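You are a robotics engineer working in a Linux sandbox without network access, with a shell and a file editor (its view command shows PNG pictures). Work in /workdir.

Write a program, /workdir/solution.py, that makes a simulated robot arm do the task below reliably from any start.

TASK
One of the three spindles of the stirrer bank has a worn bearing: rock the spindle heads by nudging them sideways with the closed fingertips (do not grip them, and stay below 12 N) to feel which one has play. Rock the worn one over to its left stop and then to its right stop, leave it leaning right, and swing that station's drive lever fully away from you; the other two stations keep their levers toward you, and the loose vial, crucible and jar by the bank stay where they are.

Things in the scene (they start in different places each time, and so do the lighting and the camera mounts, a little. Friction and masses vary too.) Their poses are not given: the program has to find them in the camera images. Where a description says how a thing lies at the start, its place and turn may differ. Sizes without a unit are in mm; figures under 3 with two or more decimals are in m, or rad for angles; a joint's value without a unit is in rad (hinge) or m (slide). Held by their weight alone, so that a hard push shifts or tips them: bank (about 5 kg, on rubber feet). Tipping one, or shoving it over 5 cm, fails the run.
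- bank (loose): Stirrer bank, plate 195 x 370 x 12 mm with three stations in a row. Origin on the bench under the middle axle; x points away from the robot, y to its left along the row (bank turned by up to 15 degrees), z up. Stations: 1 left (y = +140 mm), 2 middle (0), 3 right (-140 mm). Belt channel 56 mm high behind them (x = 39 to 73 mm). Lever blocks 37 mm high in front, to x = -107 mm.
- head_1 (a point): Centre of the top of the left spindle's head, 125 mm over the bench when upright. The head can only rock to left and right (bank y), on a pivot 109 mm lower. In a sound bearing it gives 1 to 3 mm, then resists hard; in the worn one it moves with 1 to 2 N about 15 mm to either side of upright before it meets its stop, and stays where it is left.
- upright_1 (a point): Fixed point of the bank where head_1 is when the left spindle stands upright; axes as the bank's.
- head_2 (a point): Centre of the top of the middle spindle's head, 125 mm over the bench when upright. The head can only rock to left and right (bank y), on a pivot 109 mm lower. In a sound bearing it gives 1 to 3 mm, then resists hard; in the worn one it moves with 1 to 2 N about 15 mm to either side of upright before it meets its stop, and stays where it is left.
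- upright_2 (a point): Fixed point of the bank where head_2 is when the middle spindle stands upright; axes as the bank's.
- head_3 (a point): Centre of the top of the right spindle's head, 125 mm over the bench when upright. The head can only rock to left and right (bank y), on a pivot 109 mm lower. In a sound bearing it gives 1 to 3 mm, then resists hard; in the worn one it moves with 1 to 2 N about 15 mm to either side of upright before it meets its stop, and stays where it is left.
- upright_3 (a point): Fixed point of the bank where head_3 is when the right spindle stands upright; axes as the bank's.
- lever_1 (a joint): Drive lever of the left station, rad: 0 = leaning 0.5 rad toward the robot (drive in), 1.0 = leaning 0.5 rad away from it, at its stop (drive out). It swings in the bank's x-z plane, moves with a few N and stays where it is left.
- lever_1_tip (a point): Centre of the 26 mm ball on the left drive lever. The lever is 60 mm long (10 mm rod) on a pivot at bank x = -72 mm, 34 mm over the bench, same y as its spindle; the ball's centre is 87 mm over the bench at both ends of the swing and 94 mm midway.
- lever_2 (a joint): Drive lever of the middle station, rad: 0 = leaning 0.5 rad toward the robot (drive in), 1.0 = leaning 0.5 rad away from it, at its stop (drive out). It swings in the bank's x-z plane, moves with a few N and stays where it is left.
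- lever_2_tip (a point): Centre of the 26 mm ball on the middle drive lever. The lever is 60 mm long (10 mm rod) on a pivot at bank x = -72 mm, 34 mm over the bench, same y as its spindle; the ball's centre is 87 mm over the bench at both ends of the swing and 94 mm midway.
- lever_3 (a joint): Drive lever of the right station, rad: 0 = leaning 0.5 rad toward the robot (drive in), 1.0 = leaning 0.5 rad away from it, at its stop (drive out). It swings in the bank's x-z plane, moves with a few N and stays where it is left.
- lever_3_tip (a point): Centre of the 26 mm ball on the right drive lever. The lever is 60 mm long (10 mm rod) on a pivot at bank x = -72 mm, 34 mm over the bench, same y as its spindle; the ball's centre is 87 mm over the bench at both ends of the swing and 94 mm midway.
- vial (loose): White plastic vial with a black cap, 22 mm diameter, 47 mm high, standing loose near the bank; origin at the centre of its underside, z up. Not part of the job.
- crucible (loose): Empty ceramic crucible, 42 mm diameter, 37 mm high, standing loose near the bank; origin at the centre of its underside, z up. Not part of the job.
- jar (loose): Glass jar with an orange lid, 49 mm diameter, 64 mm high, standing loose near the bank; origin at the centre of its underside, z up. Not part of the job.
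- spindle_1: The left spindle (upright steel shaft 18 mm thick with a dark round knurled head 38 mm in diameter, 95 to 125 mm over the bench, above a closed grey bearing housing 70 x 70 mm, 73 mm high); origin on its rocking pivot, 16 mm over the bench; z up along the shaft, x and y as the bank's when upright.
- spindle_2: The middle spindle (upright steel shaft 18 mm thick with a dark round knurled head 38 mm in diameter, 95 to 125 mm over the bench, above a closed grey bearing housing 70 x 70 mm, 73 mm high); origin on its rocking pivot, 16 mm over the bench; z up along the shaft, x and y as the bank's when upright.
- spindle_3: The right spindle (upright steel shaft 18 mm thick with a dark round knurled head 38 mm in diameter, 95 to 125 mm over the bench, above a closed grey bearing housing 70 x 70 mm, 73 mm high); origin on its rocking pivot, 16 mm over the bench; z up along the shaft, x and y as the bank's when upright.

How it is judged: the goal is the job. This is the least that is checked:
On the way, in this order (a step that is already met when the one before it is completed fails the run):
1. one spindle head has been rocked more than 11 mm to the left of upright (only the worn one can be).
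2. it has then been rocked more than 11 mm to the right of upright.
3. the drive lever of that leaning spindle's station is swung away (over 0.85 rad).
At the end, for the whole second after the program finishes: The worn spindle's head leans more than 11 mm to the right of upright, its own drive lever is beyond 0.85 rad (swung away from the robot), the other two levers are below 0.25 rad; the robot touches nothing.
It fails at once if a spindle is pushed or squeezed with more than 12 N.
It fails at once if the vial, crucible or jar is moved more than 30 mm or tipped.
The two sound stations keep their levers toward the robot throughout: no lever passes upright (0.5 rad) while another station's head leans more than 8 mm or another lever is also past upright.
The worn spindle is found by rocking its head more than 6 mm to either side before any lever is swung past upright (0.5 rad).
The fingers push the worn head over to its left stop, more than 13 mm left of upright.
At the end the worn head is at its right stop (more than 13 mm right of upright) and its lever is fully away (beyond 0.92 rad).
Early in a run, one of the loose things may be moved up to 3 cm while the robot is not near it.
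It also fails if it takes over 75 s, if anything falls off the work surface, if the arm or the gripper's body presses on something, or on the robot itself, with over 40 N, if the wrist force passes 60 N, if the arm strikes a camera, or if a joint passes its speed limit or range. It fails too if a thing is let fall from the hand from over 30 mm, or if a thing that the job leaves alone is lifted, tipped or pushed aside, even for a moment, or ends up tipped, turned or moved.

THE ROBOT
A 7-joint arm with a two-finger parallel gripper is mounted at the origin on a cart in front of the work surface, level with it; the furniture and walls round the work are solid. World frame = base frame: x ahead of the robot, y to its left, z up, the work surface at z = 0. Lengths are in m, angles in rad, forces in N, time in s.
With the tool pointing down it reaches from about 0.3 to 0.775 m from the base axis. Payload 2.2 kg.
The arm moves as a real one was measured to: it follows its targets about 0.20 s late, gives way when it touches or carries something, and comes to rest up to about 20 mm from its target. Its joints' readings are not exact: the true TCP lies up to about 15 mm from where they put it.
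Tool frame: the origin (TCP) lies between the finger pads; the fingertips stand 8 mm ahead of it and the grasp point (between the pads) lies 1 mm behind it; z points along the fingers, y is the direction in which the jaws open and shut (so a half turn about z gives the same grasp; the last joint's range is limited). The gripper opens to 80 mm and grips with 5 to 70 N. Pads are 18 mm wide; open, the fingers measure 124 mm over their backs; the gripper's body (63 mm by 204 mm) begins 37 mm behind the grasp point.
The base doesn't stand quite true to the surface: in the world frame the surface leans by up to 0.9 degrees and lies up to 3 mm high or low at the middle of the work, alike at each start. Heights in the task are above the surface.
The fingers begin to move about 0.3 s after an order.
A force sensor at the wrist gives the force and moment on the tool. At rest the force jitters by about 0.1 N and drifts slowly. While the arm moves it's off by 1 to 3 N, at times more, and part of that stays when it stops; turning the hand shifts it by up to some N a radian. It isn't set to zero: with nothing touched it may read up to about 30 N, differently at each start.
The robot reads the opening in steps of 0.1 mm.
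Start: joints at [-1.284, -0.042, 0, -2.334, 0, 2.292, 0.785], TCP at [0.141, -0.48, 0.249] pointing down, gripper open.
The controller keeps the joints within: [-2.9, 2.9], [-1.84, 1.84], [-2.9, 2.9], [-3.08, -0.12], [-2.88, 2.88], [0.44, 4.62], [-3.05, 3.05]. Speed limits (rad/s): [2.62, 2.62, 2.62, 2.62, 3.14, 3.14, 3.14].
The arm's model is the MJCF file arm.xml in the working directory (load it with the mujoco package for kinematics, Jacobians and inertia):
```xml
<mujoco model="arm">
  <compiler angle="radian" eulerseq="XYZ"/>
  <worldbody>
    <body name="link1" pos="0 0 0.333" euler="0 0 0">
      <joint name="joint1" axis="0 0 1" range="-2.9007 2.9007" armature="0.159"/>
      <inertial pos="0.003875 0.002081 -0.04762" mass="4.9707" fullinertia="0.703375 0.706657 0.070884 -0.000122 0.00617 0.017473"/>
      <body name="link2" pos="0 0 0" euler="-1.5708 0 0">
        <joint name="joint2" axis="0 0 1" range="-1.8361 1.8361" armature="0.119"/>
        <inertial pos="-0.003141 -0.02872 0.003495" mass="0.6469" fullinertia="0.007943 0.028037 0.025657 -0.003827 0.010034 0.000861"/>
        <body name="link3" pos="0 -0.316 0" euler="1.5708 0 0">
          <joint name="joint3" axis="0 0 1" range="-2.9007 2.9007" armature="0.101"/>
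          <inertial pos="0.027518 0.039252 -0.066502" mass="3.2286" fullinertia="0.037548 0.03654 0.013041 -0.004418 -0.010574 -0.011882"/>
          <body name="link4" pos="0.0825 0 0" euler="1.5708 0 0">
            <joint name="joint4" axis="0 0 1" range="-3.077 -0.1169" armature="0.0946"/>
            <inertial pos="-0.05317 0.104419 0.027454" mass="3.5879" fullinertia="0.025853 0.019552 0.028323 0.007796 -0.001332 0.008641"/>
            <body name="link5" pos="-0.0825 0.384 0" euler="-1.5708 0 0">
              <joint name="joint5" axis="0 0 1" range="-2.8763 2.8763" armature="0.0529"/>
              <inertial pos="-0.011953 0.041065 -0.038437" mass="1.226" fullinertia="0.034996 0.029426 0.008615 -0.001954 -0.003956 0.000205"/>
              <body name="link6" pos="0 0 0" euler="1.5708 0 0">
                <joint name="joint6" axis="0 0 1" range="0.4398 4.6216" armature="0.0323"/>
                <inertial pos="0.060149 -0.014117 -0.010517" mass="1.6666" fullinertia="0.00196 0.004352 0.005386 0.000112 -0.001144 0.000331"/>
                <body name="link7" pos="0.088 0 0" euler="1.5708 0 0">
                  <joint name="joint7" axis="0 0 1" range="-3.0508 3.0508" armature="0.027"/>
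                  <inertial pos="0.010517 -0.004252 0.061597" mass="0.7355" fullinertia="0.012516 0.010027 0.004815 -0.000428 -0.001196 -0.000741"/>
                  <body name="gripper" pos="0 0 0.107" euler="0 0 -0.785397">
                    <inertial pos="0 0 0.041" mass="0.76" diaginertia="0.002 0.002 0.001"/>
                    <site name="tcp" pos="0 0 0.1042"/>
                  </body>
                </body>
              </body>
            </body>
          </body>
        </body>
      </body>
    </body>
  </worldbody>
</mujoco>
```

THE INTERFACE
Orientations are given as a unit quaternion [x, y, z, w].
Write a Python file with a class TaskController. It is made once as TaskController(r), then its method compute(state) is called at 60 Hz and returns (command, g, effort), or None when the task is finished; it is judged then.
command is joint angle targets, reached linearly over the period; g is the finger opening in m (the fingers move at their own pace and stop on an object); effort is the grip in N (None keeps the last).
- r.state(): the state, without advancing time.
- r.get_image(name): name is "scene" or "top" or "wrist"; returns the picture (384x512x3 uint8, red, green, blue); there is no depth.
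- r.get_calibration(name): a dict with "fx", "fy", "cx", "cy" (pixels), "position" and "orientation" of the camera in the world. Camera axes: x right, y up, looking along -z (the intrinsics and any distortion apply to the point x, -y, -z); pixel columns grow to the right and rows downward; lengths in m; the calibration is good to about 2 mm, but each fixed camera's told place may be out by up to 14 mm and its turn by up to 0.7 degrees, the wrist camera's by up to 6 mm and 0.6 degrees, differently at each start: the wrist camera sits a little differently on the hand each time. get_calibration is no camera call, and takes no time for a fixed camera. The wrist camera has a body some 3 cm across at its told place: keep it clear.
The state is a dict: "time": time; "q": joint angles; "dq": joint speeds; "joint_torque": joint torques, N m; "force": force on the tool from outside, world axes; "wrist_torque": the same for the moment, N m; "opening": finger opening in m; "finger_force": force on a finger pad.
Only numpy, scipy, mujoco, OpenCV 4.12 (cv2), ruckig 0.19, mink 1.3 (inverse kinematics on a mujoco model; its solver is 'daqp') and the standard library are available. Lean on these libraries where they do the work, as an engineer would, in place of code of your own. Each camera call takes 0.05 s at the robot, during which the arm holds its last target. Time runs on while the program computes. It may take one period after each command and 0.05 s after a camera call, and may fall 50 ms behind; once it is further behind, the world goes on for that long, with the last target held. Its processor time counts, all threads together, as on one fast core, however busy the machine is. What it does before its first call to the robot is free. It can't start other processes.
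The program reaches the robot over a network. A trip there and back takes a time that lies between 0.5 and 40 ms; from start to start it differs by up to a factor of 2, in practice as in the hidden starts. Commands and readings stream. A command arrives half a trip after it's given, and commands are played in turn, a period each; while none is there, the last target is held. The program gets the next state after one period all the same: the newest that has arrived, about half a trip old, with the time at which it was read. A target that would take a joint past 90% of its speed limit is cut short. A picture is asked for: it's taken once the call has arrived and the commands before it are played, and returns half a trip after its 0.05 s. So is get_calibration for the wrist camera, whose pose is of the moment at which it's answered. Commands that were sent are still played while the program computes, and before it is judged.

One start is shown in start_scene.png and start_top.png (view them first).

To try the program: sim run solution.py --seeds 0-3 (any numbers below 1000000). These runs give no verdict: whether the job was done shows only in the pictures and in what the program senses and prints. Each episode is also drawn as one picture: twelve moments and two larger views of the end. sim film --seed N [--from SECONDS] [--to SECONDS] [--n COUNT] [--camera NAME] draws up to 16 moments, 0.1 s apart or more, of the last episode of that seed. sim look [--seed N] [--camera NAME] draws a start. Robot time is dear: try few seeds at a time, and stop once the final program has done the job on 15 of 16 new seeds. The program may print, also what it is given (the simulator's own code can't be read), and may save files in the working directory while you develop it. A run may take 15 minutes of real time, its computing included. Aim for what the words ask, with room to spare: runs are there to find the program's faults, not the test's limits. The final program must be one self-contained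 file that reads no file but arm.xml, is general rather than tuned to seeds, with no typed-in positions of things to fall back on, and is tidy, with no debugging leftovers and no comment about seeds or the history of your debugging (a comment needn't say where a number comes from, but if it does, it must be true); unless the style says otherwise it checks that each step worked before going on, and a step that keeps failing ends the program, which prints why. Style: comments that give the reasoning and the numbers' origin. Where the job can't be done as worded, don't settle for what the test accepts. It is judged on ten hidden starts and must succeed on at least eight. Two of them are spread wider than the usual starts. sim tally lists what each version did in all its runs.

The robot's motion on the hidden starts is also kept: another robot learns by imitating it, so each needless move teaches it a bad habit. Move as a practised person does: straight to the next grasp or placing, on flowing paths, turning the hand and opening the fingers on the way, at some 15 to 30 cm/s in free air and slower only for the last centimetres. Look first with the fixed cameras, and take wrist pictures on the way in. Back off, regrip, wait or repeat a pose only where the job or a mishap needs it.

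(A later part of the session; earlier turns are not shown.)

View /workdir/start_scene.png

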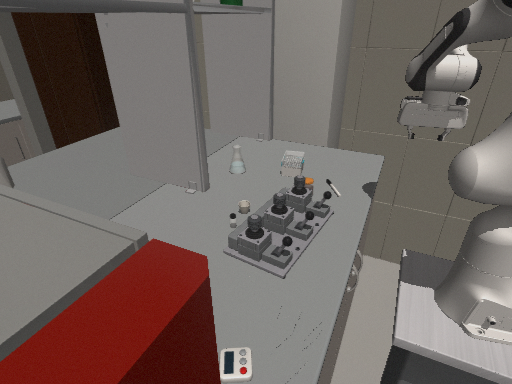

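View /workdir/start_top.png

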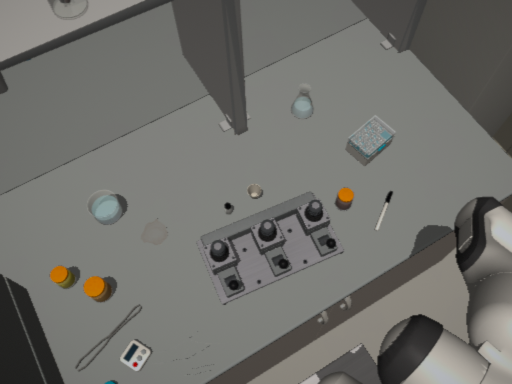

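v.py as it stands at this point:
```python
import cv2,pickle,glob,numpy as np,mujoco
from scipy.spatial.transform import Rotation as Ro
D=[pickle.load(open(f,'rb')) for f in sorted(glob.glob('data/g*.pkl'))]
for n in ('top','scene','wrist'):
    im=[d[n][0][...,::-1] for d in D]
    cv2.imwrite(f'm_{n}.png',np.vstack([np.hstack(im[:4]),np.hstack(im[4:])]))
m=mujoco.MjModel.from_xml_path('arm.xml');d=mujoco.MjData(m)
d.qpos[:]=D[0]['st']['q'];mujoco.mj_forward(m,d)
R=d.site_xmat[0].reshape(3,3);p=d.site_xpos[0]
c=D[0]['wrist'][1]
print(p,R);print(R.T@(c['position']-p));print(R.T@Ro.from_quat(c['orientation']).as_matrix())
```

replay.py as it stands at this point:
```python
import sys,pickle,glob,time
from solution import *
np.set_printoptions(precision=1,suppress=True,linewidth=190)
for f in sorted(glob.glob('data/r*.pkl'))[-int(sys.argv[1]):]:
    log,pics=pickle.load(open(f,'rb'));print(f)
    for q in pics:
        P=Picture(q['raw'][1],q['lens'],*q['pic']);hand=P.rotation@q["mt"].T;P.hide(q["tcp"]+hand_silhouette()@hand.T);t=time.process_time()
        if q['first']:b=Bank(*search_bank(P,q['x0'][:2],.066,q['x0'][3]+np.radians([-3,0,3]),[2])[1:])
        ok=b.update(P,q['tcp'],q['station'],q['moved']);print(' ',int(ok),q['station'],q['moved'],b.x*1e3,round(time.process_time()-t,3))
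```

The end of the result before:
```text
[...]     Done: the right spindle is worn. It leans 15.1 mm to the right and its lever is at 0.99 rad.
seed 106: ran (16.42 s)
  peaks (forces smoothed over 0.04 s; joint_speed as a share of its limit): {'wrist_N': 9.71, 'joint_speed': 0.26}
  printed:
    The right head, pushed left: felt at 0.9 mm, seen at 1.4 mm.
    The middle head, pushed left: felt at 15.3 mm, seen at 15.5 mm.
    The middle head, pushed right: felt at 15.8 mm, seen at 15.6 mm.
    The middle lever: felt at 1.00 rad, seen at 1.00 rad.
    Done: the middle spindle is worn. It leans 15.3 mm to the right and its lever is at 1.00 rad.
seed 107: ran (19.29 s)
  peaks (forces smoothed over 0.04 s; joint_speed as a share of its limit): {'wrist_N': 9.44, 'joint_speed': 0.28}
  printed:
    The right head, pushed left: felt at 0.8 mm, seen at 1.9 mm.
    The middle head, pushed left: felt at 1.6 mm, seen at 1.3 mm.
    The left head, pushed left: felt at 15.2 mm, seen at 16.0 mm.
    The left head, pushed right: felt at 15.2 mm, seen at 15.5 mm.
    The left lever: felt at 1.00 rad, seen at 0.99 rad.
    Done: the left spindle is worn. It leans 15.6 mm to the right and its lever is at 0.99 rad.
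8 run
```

```bash
cd /workdir; sim run solution.py --seeds 108-115 | grep -v drawn; sim tally; python - <<'E'
import cv2,glob,numpy as np
fs=[sorted(glob.glob(f'pics/film_*_{s}.png'))[-1] for s in range(100,116)]
im=[cv2.imread(f) for f in fs]
for n,sl in(('z',slice(0,600)),('z2',slice(600,1200))):
    a=[cv2.resize(i[675:,sl],(480,360),interpolation=cv2.INTER_AREA) for i in im]
    cv2.imwrite(n+'.png',np.vstack([np.hstack(a[i:i+4]) for i in range(0,16,4)]))
E
```

View /workdir/z.png

View /workdir/z2.png

```text
seed 108: ran (19.22 s)
  peaks (forces smoothed over 0.04 s; joint_speed as a share of its limit): {'wrist_N': 9.09, 'joint_speed': 0.3}
  printed:
    The right head, pushed left: felt at 0.8 mm, seen at 1.3 mm.
    The middle head, pushed left: felt at 0.9 mm, seen at 1.1 mm.
    The left head, pushed left: felt at 15.2 mm, seen at 15.3 mm.
    The left head, pushed right: felt at 15.7 mm, seen at 15.5 mm.
    The left lever: felt at 1.00 rad, seen at 1.00 rad.
    Done: the left spindle is worn. It leans 15.5 mm to the right and its lever is at 1.00 rad.
seed 109: ran (19.65 s)
  peaks (forces smoothed over 0.04 s; joint_speed as a share of its limit): {'wrist_N': 9.16, 'joint_speed': 0.36}
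  printed:
    The right head, pushed left: felt at 0.8 mm, seen at 1.6 mm.
    The middle head, pushed left: felt at 0.9 mm, seen at 1.2 mm.
    The left head, pushed left: felt at 15.2 mm, seen at 15.5 mm.
    The left head, pushed right: felt at 15.5 mm, seen at 15.4 mm.
    The left lever: felt at 1.00 rad, seen at 0.99 rad.
    Done: the left spindle is worn. It leans 15.8 mm to the right and its lever is at 0.99 rad.
seed 110: ran (16.6 s)
  peaks (forces smoothed over 0.04 s; joint_speed as a share of its limit): {'wrist_N': 10.0, 'joint_speed': 0.28}
  printed:
    The right head, pushed left: felt at 1.3 mm, seen at 1.6 mm.
    The middle head, pushed left: felt at 15.1 mm, seen at 15.6 mm.
    The middle head, pushed right: felt at 15.2 mm, seen at 15.2 mm.
    The middle lever: felt at 1.00 rad, seen at 1.00 rad.
    Done: the middle spindle is worn. It leans 15.2 mm to the right and its lever is at 1.00 rad.
seed 111: ran (13.73 s)
  peaks (forces smoothed over 0.04 s; joint_speed as a share of its limit): {'wrist_N': 9.28, 'joint_speed': 0.24}
  printed:
    The right head, pushed left: felt at 15.1 mm, seen at 16.2 mm.
    The right head, pushed right: felt at 15.8 mm, seen at 15.7 mm.
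    The right lever: felt at 1.00 rad, seen at 0.99 rad.
    Done: the right spindle is worn. It leans 15.3 mm to the right and its lever is at 0.99 rad.
seed 112: ran (16.75 s)
  peaks (forces smoothed over 0.04 s; joint_speed as a share of its limit): {'wrist_N': 9.3, 'joint_speed': 0.31}
  printed:
    The right head, pushed left: felt at 0.8 mm, seen at 1.2 mm.
    The middle head, pushed left: felt at 15.1 mm, seen at 15.4 mm.
    The middle head, pushed right: felt at 15.5 mm, seen at 15.2 mm.
    The middle lever: felt at 1.00 rad, seen at 1.00 rad.
    Done: the middle spindle is worn. It leans 15.3 mm to the right and its lever is at 1.00 rad.
seed 113: ran (14.13 s)
  peaks (forces smoothed over 0.04 s; joint_speed as a share of its limit): {'wrist_N': 8.68, 'joint_speed': 0.28}
  printed:
    The right head, pushed left: felt at 14.7 mm, seen at 16.1 mm.
    The right head, pushed right: felt at 15.8 mm, seen at 15.6 mm.
    The right lever: felt at 1.00 rad, seen at 0.99 rad.
    Done: the right spindle is worn. It leans 15.2 mm to the right and its lever is at 0.99 rad.
seed 114: ran (17.02 s)
  peaks (forces smoothed over 0.04 s; joint_speed as a share of its limit): {'wrist_N': 9.43, 'joint_speed': 0.31}
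  printed:
    The right head, pushed left: felt at 0.9 mm, seen at 1.9 mm.
    The middle head, pushed left: felt at 15.1 mm, seen at 15.6 mm.
    The middle head, pushed right: felt at 15.2 mm, seen at 15.5 mm.
    The middle lever: felt at 1.00 rad, seen at 1.00 rad.
    Done: the middle spindle is worn. It leans 15.3 mm to the right and its lever is at 1.00 rad.
seed 115: ran (13.7 s)
  peaks (forces smoothed over 0.04 s; joint_speed as a share of its limit): {'wrist_N': 9.33, 'joint_speed': 0.25}
  printed:
    The right head, pushed left: felt at 14.5 mm, seen at 16.2 mm.
    The right head, pushed right: felt at 15.8 mm, seen at 15.5 mm.
    The right lever: felt at 1.00 rad, seen at 0.99 rad.
    Done: the right spindle is worn. It leans 15.1 mm to the right and its lever is at 0.99 rad.
8 run
version 1, grab.py: 8 runs, on seeds 0-7; peak wrist force 0 N, highest fall 0 mm, largest shift of a thing to be left alone 0 mm
version 2, probe.py: 2 runs, on seeds 2-3; peak wrist force 7 N, highest fall 0 mm, largest shift of a thing to be left alone 0 mm
version 3, dev.py: 3 runs, on seeds 2-4; peak wrist force 14 N, highest fall 0 mm, largest shift of a thing to be left alone 0 mm
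version 4, dev.py: 4 runs, on seeds 4-7; peak wrist force 11 N, highest fall 0 mm, largest shift of a thing to be left alone 0 mm
version 5, fault.py: 1 runs, on seeds 8; peak wrist force 9 N, highest fall 0 mm, largest shift of a thing to be left alone 0 mm
version 6, dev.py: 1 runs, on seeds 9; peak wrist force 9 N, highest fall 0 mm, largest shift of a thing to be left alone 0 mm
version 7, solution.py as it stands: 16 runs, on seeds 100-115; peak wrist force 10 N, highest fall 0 mm, largest shift of a thing to be left alone 0 mm
```

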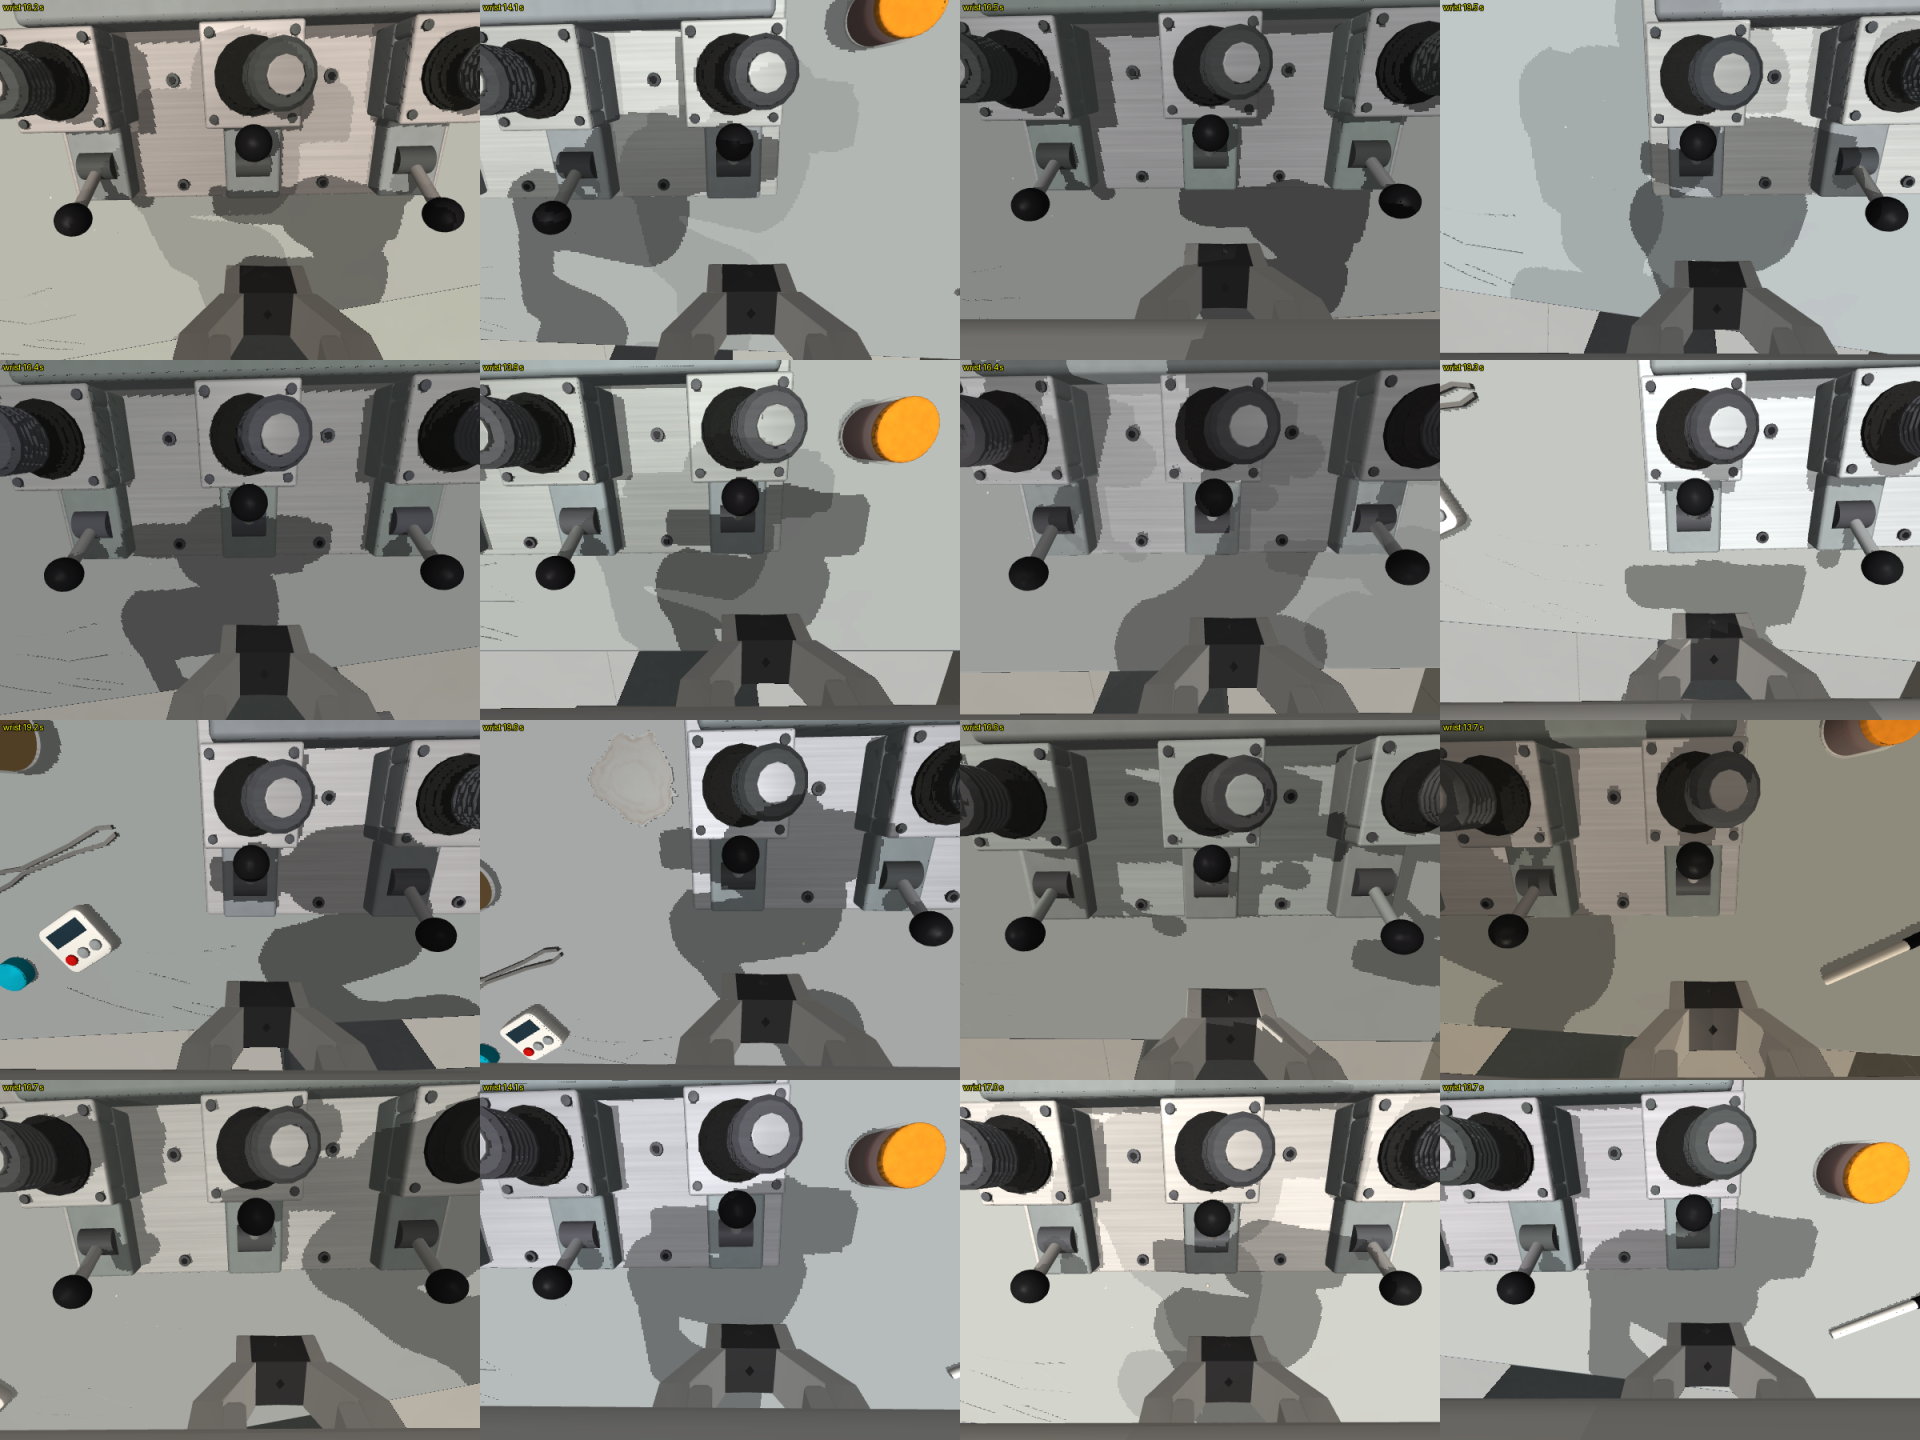

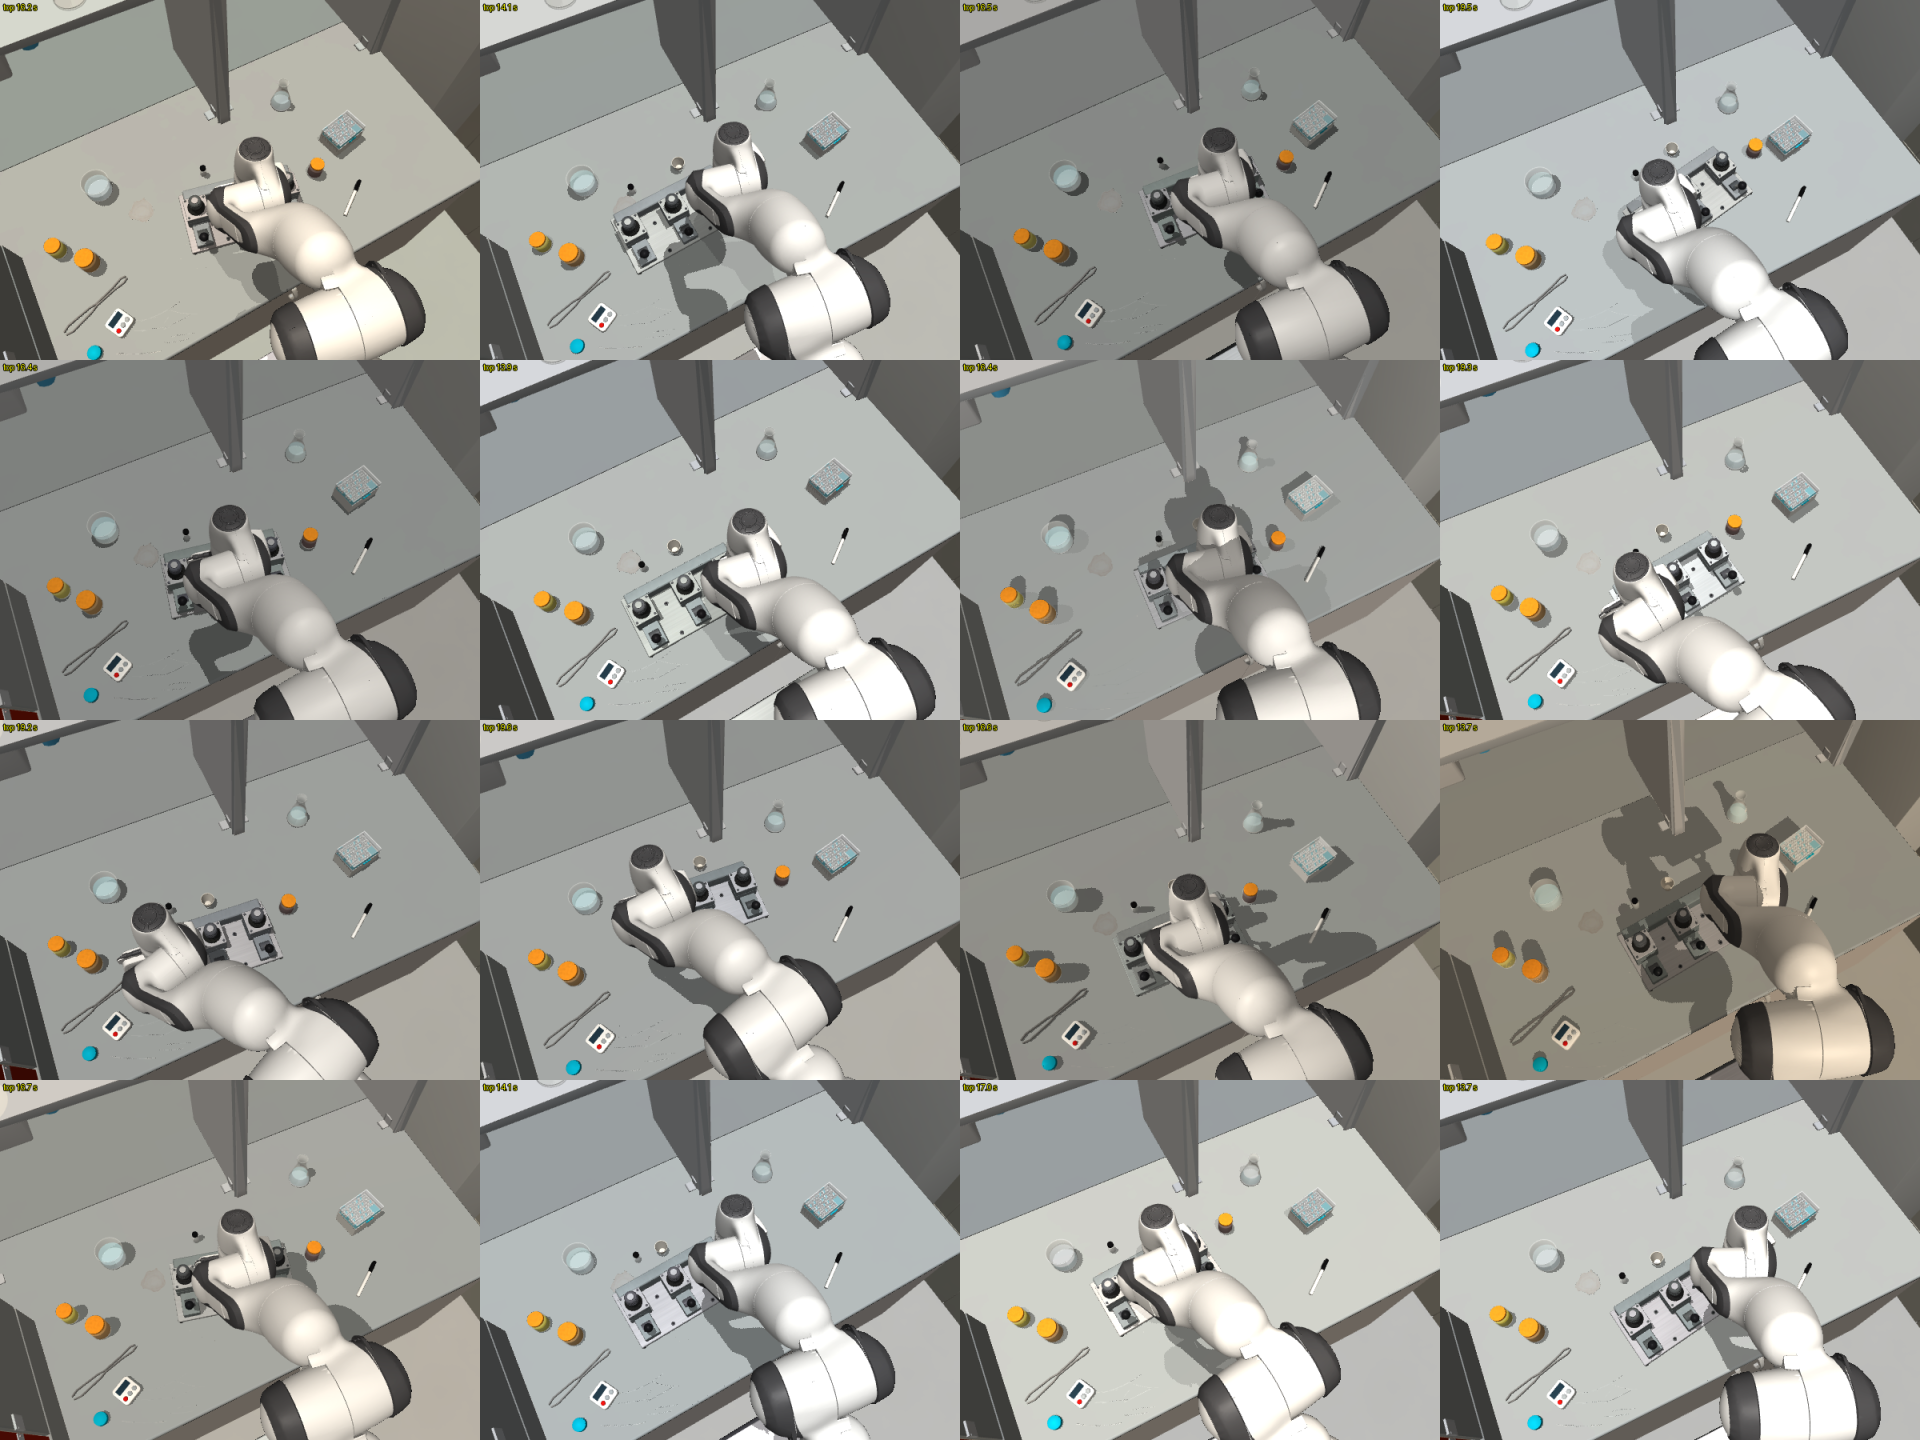

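```bash
cd /workdir; sim tally | tail -1; grep -niE "seed|debug|pickle|open\(|todo" solution.py; wc -l solution.py; sed -n 1,60p solution.py
cat > dim.py <<'E'
import pickle,glob
from solution import *
rng=np.random.default_rng(0)
for g in (1,.6,.4):
    dim=lambda im:np.clip(im*g+rng.normal(0,1.5,im.shape),0,255).astype(np.uint8)
    sc=[]
    for f in sorted(glob.glob('data/g*.pkl')):
        im,c=pickle.load(open(f,'rb'))['top']
        sc.append(search_bank(Picture(dim(im),c,c['position'],Rotation.from_quat(c['orientation']).as_matrix()),np.array([.58,0]),.28,np.radians(np.arange(-30,31,2)),range(3))[0])
    n=k=0
    for f in sorted(glob.glob('data/r*.pkl')):
        for q in pickle.load(open(f,'rb'))[1]:
            if not q['ok']:continue
            P=Picture(dim(q['raw'][1]),q['lens'],*q['pic']);P.hide(q['tcp']+hand_silhouette()@(P.rotation@q['mt'].T).T)
            if q['first']:b=Bank(*search_bank(P,q['x0'][:2],.066,q['x0'][3]+np.radians([-3,0,3]),[2])[1:])
            else:b=Bank(0,0,0);b.x,b.covariance=q['x0'],q['c0']
            n+=1;k+=b.update(P,q['tcp'],q['station'],q['moved'])
    print('gain',g,'top scores',np.round(sc,2),'wrist fits',k,'of',n)
E
python dim.py
```

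```text
version 7, solution.py as it stands: 16 runs, on seeds 100-115; peak wrist force 10 N, highest fall 0 mm, largest shift of a thing to be left alone 0 mm
716 solution.py
"""Find the stirrer bank's worn spindle by feel, rock it left and right, and swing its lever away.

The fixed cameras place the bank to a few centimetres; wrist pictures taken on the way in bring
that down to a millimetre or two. Starting with the right station, the nearest to the arm's
start, the closed fingers push each head to the left until it resists. The test is thus already
the first half of the job: the head that gives way ends up on its left stop. The hand hops over
it, pushes it to its right stop, curves round behind its lever and pushes that away.

Units are m, rad, N and s. "Bank coordinates" are the task's: x away from the robot, y left, z up.
"""
from collections import deque

import cv2
import mink
import mujoco
import numpy as np
import ruckig
from scipy.interpolate import BSpline
from scipy.linalg import block_diag
from scipy.ndimage import gaussian_filter1d
from scipy.optimize import approx_fprime
from scipy.spatial.transform import Rotation

DT = 1 / 60
X, Y, Z = np.eye(3)
LEFT, RIGHT = 1, -1                      # directions along bank y
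NAMES = ("left", "middle", "right")
TRIES = 3                                # a step that fails this often ends the program

# The bank, from the task description.
STATION_Y = np.array([0.140, 0.0, -0.140])
PIVOT_Z, SPINDLE_LENGTH, HEAD_RADIUS = 0.016, 0.109, 0.019
LEVER_X, LEVER_Z, LEVER_LENGTH, BALL_RADIUS = -0.072, 0.034, 0.060, 0.013
# Two landmarks the description leaves out, measured in wrist pictures: the black boot that is
# fixed on each housing, and the light cap on each head.
BOOT_RADIUS, BOOT_Z = 0.026, 0.075
CAP_RADIUS, CAP_Z = 0.010, 0.1285

# Where the TCP goes. The fingertips are 8 mm below it and the gripper's body 38 mm above it.
ROCK_Z = 0.114         # tips 19 mm down the 30 mm head, body 27 mm above the head
HOP_Z = 0.165          # tips 32 mm above the heads, which leaves room for rounded corners
LOOK_Z = 0.151         # tips 18 mm above the heads, as a halt here overshoots by about 10 mm
SWING_Z = 0.076        # the ball's centre, at 87 mm, meets the top of the pads and rolls down them
HEAD_TOUCH = 0.035     # TCP to head axis when a finger's back touches the head (measured)
BALL_TOUCH = BALL_RADIUS + 0.009         # the pads are 18 mm wide
RUN_UP = 0.010         # gap at which a push begins; sight and tracking err by about 3 mm

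# What counts as done.
WORN_PLAY = 0.008      # about midway between a sound head's 1 to 3 mm and the worn one's 15 mm
AT_STOP = 0.013        # the stops are at about 15 mm
LEVER_AWAY = 0.94      # the stop is at 1.0; a picture gives the angle to a few hundredths


class Failure(Exception):
    """A step cannot be done; the message says why."""


class Mishap(Failure):
    """One try at a step went wrong; the step may be tried again."""

gain 1 top scores [1.35 1.43 1.49 1.54 1.09 1.62 1.59 1.74] wrist fits 63 of 63
gain 0.6 top scores [1.14 1.2  1.28 1.31 0.95 1.35 1.35 1.42] wrist fits 63 of 63
gain 0.4 top scores [0.96 1.   1.08 1.1  0.8  1.13 1.14 1.18] wrist fits 62 of 63
```

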